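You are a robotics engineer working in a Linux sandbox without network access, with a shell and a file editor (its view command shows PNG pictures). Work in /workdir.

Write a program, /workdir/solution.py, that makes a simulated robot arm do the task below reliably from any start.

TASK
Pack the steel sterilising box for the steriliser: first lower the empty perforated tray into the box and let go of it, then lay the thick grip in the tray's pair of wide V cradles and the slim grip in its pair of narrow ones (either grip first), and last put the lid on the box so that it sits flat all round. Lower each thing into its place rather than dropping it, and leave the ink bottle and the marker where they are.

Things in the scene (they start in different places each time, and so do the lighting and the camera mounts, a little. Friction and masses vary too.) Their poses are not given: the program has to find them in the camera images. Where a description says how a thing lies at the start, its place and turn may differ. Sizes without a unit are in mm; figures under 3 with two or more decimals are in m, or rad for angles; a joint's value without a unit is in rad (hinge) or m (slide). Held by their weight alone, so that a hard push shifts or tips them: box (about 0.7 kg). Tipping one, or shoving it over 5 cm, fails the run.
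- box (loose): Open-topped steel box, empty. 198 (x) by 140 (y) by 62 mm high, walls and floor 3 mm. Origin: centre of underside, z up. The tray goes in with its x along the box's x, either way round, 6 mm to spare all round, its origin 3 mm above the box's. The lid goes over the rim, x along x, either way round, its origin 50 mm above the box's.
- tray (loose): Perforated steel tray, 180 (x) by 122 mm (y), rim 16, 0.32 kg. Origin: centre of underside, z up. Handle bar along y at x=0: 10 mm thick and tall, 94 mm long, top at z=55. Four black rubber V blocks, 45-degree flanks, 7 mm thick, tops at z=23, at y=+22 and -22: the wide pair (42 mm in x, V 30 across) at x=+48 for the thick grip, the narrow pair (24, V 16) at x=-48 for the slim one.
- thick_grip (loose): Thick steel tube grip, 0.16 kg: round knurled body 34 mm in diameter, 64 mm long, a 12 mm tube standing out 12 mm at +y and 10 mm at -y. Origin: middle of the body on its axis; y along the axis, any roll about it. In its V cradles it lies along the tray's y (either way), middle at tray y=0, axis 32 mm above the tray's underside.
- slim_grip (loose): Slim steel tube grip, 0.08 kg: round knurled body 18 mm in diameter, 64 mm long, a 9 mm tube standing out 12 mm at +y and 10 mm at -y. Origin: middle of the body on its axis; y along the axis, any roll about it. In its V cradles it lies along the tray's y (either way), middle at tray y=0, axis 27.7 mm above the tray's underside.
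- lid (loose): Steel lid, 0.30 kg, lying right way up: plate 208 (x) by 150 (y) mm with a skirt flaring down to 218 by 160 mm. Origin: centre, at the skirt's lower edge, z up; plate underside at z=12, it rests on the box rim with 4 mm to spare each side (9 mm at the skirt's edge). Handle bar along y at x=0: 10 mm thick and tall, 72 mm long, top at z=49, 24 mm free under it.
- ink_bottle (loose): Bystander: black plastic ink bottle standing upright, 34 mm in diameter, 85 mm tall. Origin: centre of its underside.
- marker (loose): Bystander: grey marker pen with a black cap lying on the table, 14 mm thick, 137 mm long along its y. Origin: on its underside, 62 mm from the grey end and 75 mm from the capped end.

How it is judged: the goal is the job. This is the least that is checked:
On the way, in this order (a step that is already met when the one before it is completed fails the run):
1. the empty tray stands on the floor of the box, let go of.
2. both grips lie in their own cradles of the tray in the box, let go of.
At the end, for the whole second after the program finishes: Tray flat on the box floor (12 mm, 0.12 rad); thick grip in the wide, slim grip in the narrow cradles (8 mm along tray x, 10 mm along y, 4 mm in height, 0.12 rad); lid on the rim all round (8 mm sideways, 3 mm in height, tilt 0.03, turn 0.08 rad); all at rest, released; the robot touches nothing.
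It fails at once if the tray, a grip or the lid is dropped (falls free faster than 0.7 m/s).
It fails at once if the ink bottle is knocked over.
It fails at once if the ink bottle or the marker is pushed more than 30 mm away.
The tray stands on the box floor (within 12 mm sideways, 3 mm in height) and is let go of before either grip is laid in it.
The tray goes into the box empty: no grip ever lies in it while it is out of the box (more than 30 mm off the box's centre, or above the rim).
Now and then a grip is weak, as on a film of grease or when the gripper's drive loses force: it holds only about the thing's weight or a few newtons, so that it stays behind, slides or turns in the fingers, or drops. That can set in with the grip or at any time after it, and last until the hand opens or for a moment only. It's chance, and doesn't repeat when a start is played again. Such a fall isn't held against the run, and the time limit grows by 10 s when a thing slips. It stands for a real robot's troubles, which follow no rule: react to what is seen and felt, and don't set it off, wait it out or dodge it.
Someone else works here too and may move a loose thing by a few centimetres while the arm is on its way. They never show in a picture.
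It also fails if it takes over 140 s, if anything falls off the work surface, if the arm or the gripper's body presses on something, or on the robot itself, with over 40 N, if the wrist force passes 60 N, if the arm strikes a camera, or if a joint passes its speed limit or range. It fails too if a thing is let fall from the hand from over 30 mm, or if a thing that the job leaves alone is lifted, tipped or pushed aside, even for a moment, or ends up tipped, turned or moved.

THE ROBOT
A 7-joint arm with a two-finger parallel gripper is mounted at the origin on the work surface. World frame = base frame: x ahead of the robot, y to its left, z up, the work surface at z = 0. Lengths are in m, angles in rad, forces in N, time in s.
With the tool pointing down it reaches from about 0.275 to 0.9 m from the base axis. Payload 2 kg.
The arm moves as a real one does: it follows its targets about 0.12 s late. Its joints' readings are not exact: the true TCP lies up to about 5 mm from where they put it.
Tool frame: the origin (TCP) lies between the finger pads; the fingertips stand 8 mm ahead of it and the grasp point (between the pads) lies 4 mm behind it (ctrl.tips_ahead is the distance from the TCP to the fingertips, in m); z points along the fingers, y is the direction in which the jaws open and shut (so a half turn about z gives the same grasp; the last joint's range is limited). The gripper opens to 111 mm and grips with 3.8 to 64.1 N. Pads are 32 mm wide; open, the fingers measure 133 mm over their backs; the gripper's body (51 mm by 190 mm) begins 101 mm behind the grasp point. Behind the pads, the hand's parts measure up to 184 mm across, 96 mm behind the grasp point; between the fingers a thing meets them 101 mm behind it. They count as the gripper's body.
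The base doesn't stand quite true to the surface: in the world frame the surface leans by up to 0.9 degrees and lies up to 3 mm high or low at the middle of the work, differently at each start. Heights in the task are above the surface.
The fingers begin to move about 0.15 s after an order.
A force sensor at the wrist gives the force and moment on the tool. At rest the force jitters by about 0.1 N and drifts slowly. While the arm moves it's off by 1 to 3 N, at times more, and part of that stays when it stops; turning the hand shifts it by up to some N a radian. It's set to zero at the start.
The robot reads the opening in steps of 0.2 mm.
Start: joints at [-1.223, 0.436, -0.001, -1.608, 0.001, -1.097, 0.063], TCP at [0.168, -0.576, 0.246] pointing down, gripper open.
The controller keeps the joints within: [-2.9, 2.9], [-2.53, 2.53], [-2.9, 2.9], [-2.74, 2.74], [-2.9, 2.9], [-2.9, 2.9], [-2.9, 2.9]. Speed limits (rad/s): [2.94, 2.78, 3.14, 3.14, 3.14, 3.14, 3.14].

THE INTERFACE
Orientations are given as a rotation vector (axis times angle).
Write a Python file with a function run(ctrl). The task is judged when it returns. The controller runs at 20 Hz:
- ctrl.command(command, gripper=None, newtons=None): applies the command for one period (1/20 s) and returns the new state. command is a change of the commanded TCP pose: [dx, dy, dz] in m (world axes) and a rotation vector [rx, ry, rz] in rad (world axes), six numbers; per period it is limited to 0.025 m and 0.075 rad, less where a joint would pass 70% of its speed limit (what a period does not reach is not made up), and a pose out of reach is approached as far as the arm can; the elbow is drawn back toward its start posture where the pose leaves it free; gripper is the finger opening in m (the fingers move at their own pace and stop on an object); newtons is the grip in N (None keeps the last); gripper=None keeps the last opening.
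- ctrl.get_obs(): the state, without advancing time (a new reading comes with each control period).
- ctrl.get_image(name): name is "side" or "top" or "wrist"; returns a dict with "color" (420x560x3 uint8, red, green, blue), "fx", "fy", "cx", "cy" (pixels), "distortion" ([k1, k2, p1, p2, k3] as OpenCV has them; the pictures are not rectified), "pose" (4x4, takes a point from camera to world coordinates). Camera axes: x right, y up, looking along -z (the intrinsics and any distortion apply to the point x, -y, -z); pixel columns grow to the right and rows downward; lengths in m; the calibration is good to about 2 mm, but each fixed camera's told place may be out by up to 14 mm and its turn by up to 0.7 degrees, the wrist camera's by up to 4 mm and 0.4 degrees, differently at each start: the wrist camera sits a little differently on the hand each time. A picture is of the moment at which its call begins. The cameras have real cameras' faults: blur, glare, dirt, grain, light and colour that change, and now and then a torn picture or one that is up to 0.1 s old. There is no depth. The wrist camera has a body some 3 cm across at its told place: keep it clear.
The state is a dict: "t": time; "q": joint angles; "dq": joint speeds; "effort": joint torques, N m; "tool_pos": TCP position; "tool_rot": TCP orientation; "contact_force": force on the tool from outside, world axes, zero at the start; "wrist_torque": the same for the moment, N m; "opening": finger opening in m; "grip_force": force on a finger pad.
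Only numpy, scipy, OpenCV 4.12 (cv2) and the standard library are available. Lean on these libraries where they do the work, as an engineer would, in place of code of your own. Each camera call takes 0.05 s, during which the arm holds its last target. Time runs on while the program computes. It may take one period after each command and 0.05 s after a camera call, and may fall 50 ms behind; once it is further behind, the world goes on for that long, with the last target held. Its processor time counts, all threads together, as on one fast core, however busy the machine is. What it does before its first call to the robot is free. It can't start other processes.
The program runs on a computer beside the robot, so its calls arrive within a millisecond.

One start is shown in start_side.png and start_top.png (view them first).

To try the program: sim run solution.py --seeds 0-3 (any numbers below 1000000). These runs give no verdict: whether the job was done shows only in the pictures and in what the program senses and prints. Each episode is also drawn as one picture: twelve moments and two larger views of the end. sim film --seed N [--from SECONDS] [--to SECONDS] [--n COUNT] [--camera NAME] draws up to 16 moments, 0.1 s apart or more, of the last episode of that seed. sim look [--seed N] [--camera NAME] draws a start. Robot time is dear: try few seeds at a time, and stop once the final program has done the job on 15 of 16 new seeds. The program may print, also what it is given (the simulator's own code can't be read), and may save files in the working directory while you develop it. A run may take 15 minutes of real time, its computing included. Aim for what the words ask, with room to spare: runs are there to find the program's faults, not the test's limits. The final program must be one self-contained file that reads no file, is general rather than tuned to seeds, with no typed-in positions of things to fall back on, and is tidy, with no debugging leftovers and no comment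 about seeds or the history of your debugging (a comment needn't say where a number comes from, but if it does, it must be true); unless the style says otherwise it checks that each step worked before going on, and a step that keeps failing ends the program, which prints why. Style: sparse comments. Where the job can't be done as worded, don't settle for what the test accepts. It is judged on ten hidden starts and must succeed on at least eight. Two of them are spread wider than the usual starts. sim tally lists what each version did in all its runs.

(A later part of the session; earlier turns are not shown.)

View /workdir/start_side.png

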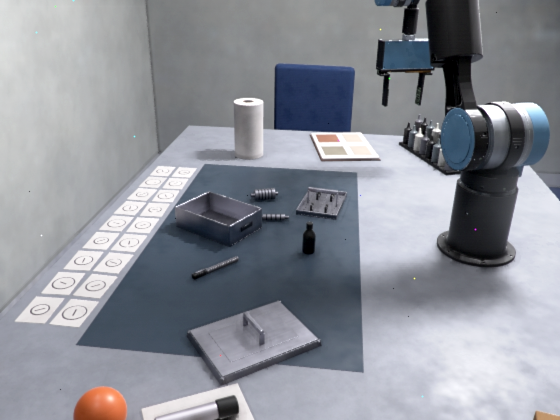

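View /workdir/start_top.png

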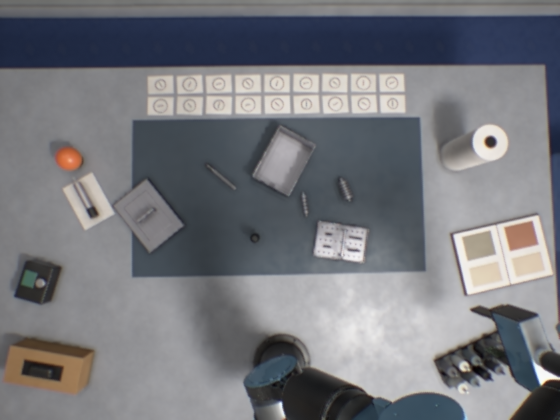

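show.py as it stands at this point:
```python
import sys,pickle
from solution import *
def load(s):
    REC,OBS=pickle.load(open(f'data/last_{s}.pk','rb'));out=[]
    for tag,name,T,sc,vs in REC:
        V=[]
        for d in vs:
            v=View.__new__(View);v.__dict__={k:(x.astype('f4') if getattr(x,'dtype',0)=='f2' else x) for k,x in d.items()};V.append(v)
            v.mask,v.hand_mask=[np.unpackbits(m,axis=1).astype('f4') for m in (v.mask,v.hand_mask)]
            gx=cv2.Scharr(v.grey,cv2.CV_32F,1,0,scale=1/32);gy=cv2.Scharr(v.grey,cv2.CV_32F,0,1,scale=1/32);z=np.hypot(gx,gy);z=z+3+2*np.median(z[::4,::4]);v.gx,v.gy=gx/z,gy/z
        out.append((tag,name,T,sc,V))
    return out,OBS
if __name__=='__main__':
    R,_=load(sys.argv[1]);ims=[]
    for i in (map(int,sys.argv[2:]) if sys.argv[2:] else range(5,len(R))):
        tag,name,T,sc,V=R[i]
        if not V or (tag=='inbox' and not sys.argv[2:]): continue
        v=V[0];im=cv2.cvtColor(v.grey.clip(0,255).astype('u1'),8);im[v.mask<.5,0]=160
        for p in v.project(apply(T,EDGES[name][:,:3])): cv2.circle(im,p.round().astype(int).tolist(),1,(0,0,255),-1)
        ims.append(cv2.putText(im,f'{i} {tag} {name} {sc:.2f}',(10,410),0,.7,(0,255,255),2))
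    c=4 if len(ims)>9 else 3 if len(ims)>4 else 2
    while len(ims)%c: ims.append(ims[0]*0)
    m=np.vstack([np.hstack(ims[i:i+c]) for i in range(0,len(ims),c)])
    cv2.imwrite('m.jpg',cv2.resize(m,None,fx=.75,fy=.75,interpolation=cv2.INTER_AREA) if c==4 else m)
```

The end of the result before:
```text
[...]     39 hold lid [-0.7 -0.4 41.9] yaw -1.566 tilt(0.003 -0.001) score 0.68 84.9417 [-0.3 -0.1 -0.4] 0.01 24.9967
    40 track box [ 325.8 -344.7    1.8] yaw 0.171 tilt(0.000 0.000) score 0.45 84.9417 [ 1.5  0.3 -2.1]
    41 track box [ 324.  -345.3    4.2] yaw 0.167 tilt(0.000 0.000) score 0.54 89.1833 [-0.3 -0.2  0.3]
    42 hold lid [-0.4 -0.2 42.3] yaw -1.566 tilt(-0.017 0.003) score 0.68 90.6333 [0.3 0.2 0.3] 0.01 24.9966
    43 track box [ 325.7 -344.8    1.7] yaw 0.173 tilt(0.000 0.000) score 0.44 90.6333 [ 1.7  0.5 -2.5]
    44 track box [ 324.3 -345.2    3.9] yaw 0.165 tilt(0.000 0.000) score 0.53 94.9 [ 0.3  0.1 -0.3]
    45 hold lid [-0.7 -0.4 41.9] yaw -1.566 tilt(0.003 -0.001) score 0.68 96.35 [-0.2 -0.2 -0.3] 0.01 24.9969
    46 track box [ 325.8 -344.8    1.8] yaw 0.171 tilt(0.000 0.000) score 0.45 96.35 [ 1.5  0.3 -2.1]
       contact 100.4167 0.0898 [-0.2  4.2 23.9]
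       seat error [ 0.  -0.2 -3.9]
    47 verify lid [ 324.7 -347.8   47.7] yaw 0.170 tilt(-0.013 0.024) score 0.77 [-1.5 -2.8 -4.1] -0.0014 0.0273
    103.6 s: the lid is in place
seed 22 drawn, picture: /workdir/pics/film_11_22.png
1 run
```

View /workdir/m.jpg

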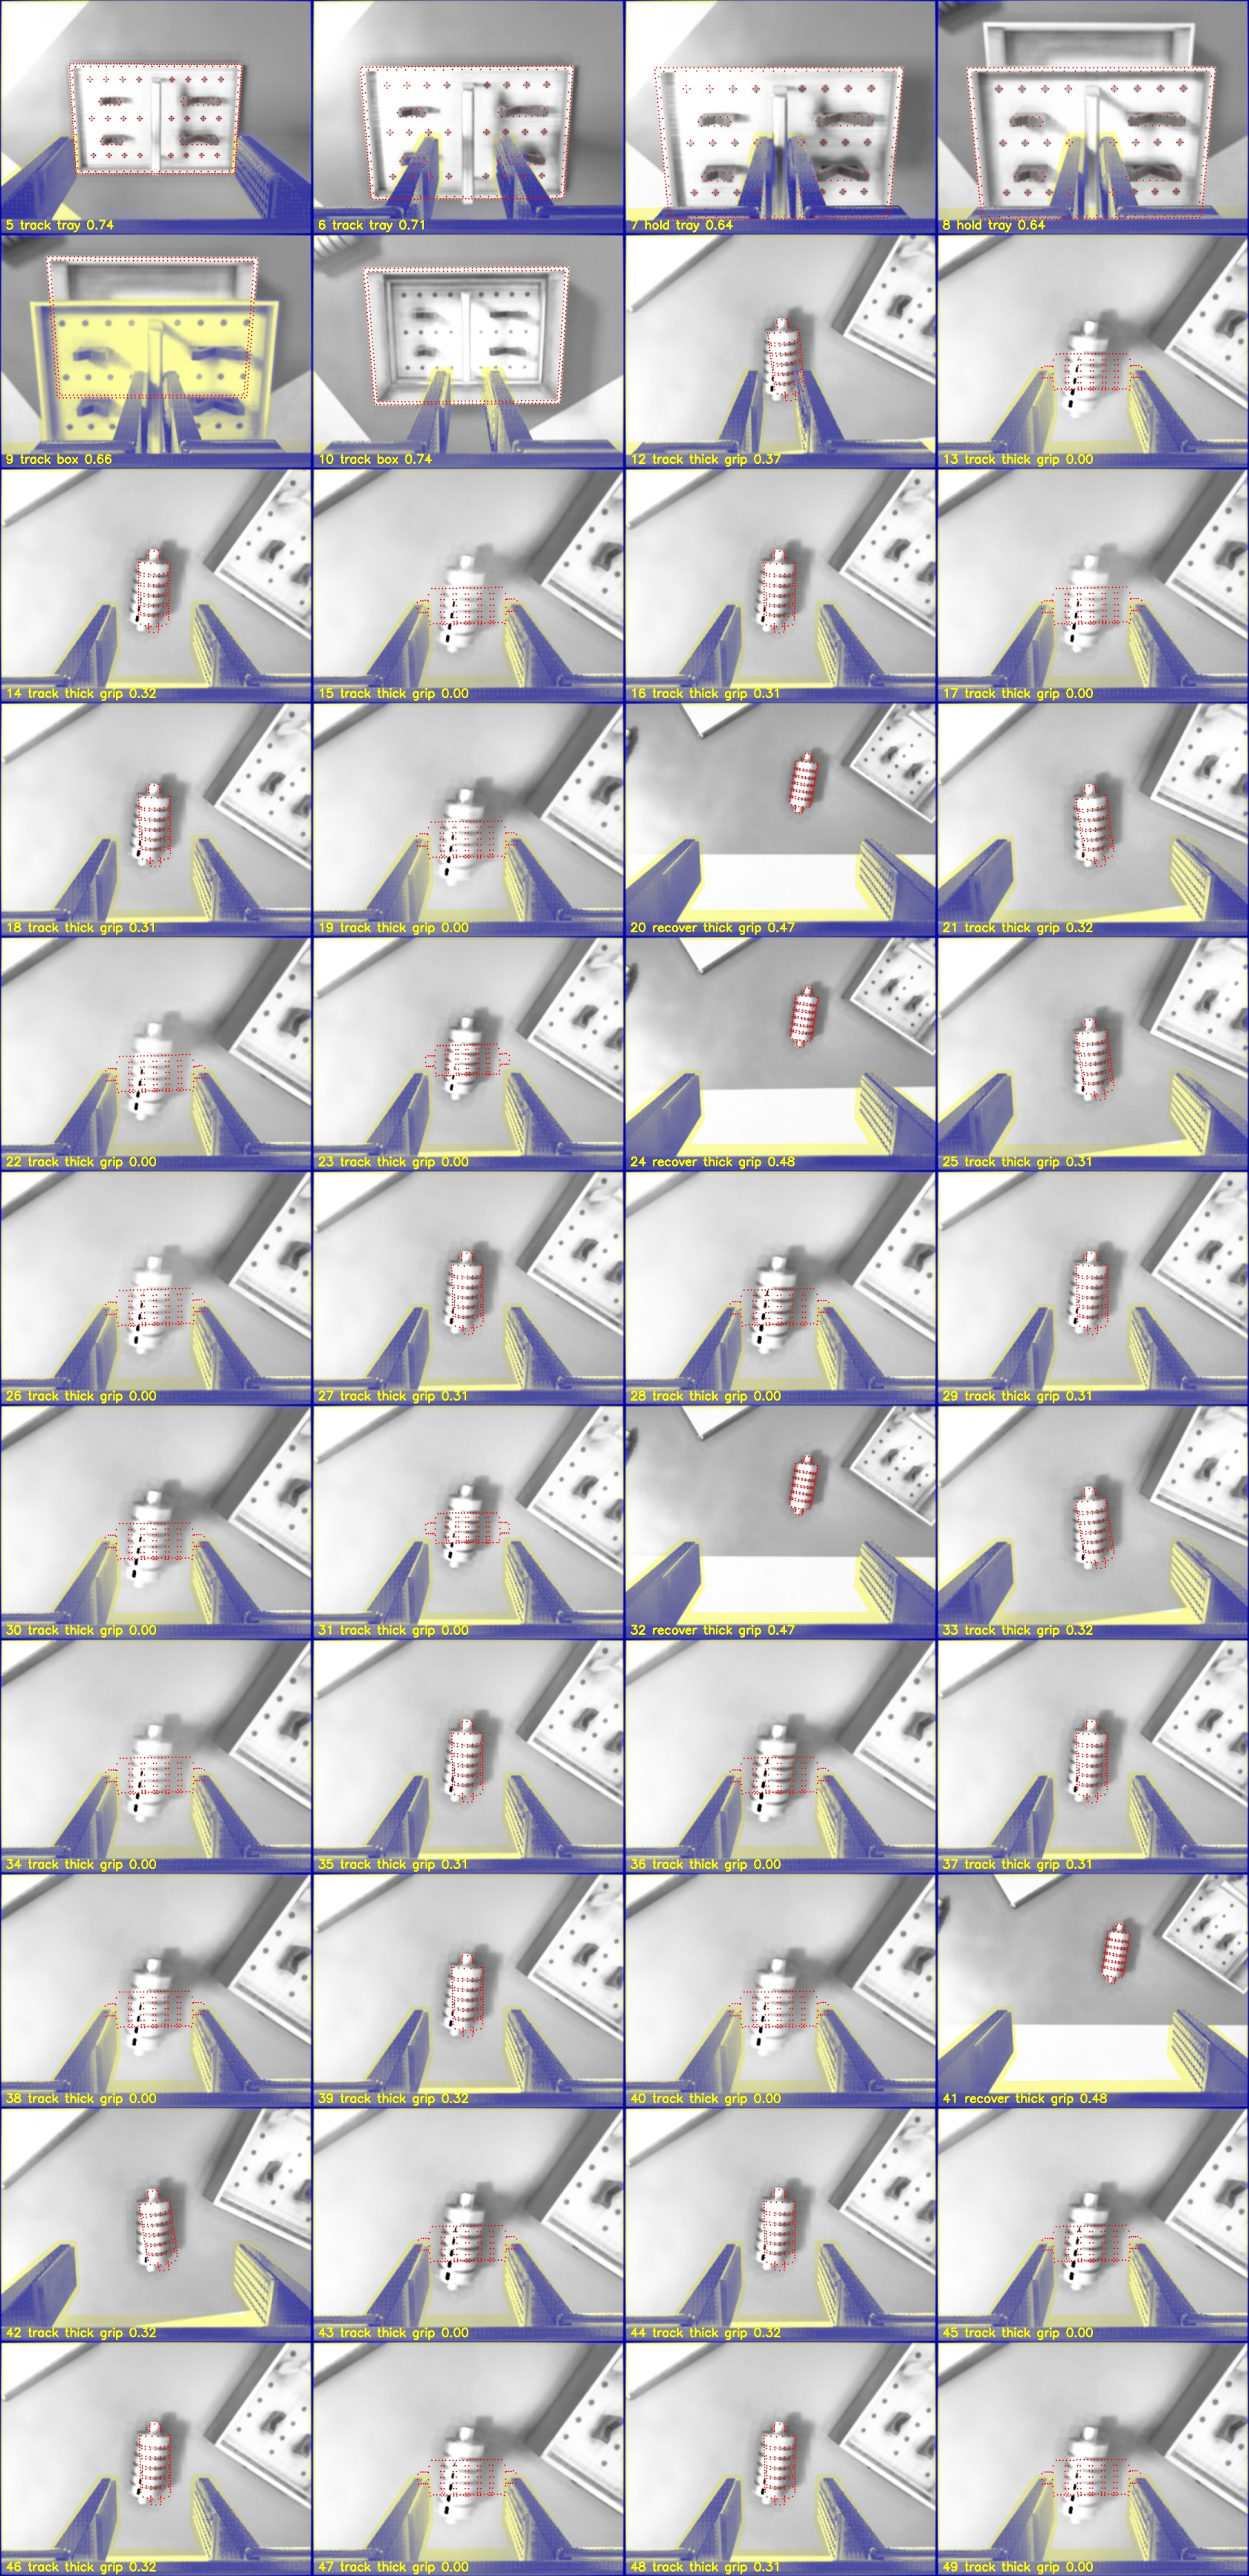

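```bash
cd /workdir; python3 show.py 22 9 16 20 29 31 32 33 34 47; python3 - <<'E'
import pickle,numpy as np
np.set_printoptions(linewidth=200,precision=1,suppress=True)
D,L=pickle.load(open('data/probe0.pk','rb'))
c=D[18][1]['color'];print(c[292:306,296:308].min(2));print(c[292:306,296:308].max(2))
from show import *
R,O=load(22)
for t0 in (35.5,51.45,100.4):
  for o,c in O:
    if t0-.25<o['t']<t0+.75: print(round(o['t'],2),round(o['tool_pos'][2]*1000,2),round(c[2]*1000,2),o['contact_force'],o['opening'])
  print()
E
```

View /workdir/m.jpg

```text
[[255 255 255 255 255 255 255 255 255 255 255 255]
 [255 255 255 255 253 253 255 255 255 255 255 255]
 [255 255 255 254   8  13 249 255 255 255 255 255]
 [255 255 255 255   3   3  15 254 255 255 255 255]
 [255 255 255 255  18   3  17 255 255 255 255 255]
 [255 255 255 255  11   3   3 255 255 255 255 255]
 [255 255 255 255  10   3   3 255 255 255 255 255]
 [255 255 255 254  13   3   3  16 254 255 255 255]
 [255 255 255 255 255   3   3   8 255 255 255 255]
 [255 255 255 255 255  16   3   9 254 255 255 255]
 [255 255 255 255 255 254 255 254 255 255 255 255]
 [253 255 255 255 255 255 255 255 255 255 255 255]
 [242 252 255 255 255 255 255 255 255 255 254 254]
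 [215 226 238 246 248 248 248 245 242 239 242 253]]
[[255 255 255 255 255 255 255 255 255 255 255 255]
 [255 255 255 255 255 255 255 255 255 255 255 255]
 [255 255 255 255 255 255 255 255 255 255 255 255]
 [255 255 255 255 232   3 255 255 255 255 255 255]
 [255 255 255 255 255   3 255 255 255 255 255 255]
 [255 255 255 255 255   3 238 255 255 255 255 255]
 [255 255 255 255 255   3   3 255 255 255 255 255]
 [255 255 255 255 255 246   3 255 255 255 255 255]
 [255 255 255 255 255 240   3 255 255 255 255 255]
 [255 255 255 255 255 255 230 255 255 255 255 255]
 [255 255 255 255 255 255 255 255 255 255 255 255]
 [254 255 255 255 255 255 255 255 255 255 255 255]
 [248 254 255 255 255 255 255 255 255 255 255 255]
 [228 240 245 251 253 253 251 250 248 245 248 254]]
35.26 10.11 -0.4 [ 0.1 -0.3  0.4] 0.053929000000000005
35.31 9.87 -0.4 [-0.1 -0.5  0.1] 0.053929000000000005
35.36 9.41 -0.4 [ 0.3 -0.3  0.5] 0.053929000000000005
35.41 8.84 -0.4 [ 0.  -0.4 -0.3] 0.053929000000000005
35.46 8.24 -0.4 [-0.1 -0.2  0.2] 0.053929000000000005
35.51 7.81 -0.4 [-1.9  1.6 12.8] 0.053929000000000005
35.56 7.8 1.48 [-3.   2.4 17.1] 0.053929000000000005
35.61 7.84 0.0 [-2.1  0.9  7.6] 0.053929000000000005
35.66 7.86 0.0 [-0.3 -0.4  3.3] 0.053929000000000005
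35.71 7.9 1.01 [ 0.1 -0.3  0.1] 0.053929000000000005
35.76 7.96 2.64 [-0.  -0.3  0.1] 0.053929000000000005
35.81 8.33 3.26 [ 0.2 -0.3 -0.8] 0.053929000000000005
35.86 9.75 2.64 [-0.  -0.5 -0.8] 0.053929000000000005
35.91 12.36 1.01 [-0.4 -0.5 -0.4] 0.053929000000000005
35.96 15.49 0.0 [-0.6 -0.6  0.4] 0.053929000000000005
36.01 18.13 0.0 [-0.2 -0.6  1.1] 0.053929000000000005
36.06 19.61 0.0 [ 0.2 -0.6  0.6] 0.053929000000000005
36.11 19.99 0.0 [-0.  -0.8  0.3] 0.047760000000000004
36.16 19.98 0.0 [0.9 2.8 0.8] 0.036019
36.21 19.96 0.0 [-0.  -0.1  2.6] 0.033631

51.25 8.38 -0.4 [ 0.  -0.4  0.1] 0.038009
51.3 8.33 -0.4 [-0.  -0.5 -0.1] 0.038009
51.35 8.08 -0.4 [-0.  -0.3  0.1] 0.038009
51.4 7.63 -0.4 [-0.1 -0.2  0.2] 0.038009
51.45 7.45 -0.4 [-3.1  3.7 34.7] 0.038009
51.5 7.46 2.11 [-3.5  3.  29.4] 0.038009
51.55 7.49 0.0 [-2.4  2.3 21.2] 0.038009
51.6 7.55 0.0 [-1.3  0.8  8.5] 0.038009
51.65 7.58 0.65 [-0.7  0.3  4.5] 0.038009
51.7 7.6 1.3 [-0.1  0.1  2. ] 0.038009
51.75 7.82 0.65 [ 0.2 -0.3  0.2] 0.038009
51.8 8.46 0.0 [-0.4 -0.5  0.1] 0.038009
51.85 9.29 0.0 [-0.4 -0.6  0.4] 0.038009
51.9 9.97 0.0 [-0.1 -0.4  0.9] 0.038009
51.95 10.36 0.0 [-0.1 -0.4  0.4] 0.031641
52.0 10.49 0.0 [-0.  -0.2  0.3] 0.020099000000000002
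52.05 10.52 0.0 [-0.  -0.3 -0.5] 0.017512
52.1 10.55 0.0 [-0.  -0.2 -0.3] 0.017512
52.15 10.58 0.0 [-0.2 -0.3 -0.4] 0.017512

100.17 91.42 -0.4 [-0.  -0.6 -3.1] 0.00995
100.22 91.02 -0.4 [-0.3 -0.3 -2.9] 0.00995
100.27 90.61 -0.4 [-0.1 -0.3 -3.1] 0.00995
100.32 90.23 -0.4 [ 0.1 -0.3 -2.4] 0.00995
100.37 89.9 -0.4 [0.  0.4 1.4] 0.00995
100.42 89.82 -0.4 [-0.5  3.9 20.7] 0.00995
100.47 89.82 1.69 [-0.5  3.7 20.8] 0.00995
100.52 89.82 0.0 [-0.8  4.  19.2] 0.00995
100.57 89.85 0.0 [-0.2  2.1 10.6] 0.00995
100.62 89.85 0.0 [-0.2  1.8  9. ] 0.00995
100.67 89.85 0.0 [-0.3  1.9  9. ] 0.00995
100.72 89.85 0.0 [-0.3  1.9  9. ] 0.00995
100.77 89.82 0.0 [ 0.3 -0.4  0.4] 0.016119
100.82 89.82 0.0 [ 0.2 -0.5  0.5] 0.021293000000000003
100.87 89.81 0.0 [ 0.1 -0.6  0.3] 0.023084
100.92 89.81 0.0 [-0.1 -0.3  0.4] 0.023681
100.97 89.81 0.0 [ 0.1 -0.4  0.6] 0.023880000000000002
101.02 89.8 0.0 [ 0.  -0.2  0.3] 0.023880000000000002
101.07 89.81 1.51 [ 0.  -0.7  0.2] 0.023880000000000002
101.12 89.97 4.34 [ 0.  -0.6  0.1] 0.023880000000000002
```

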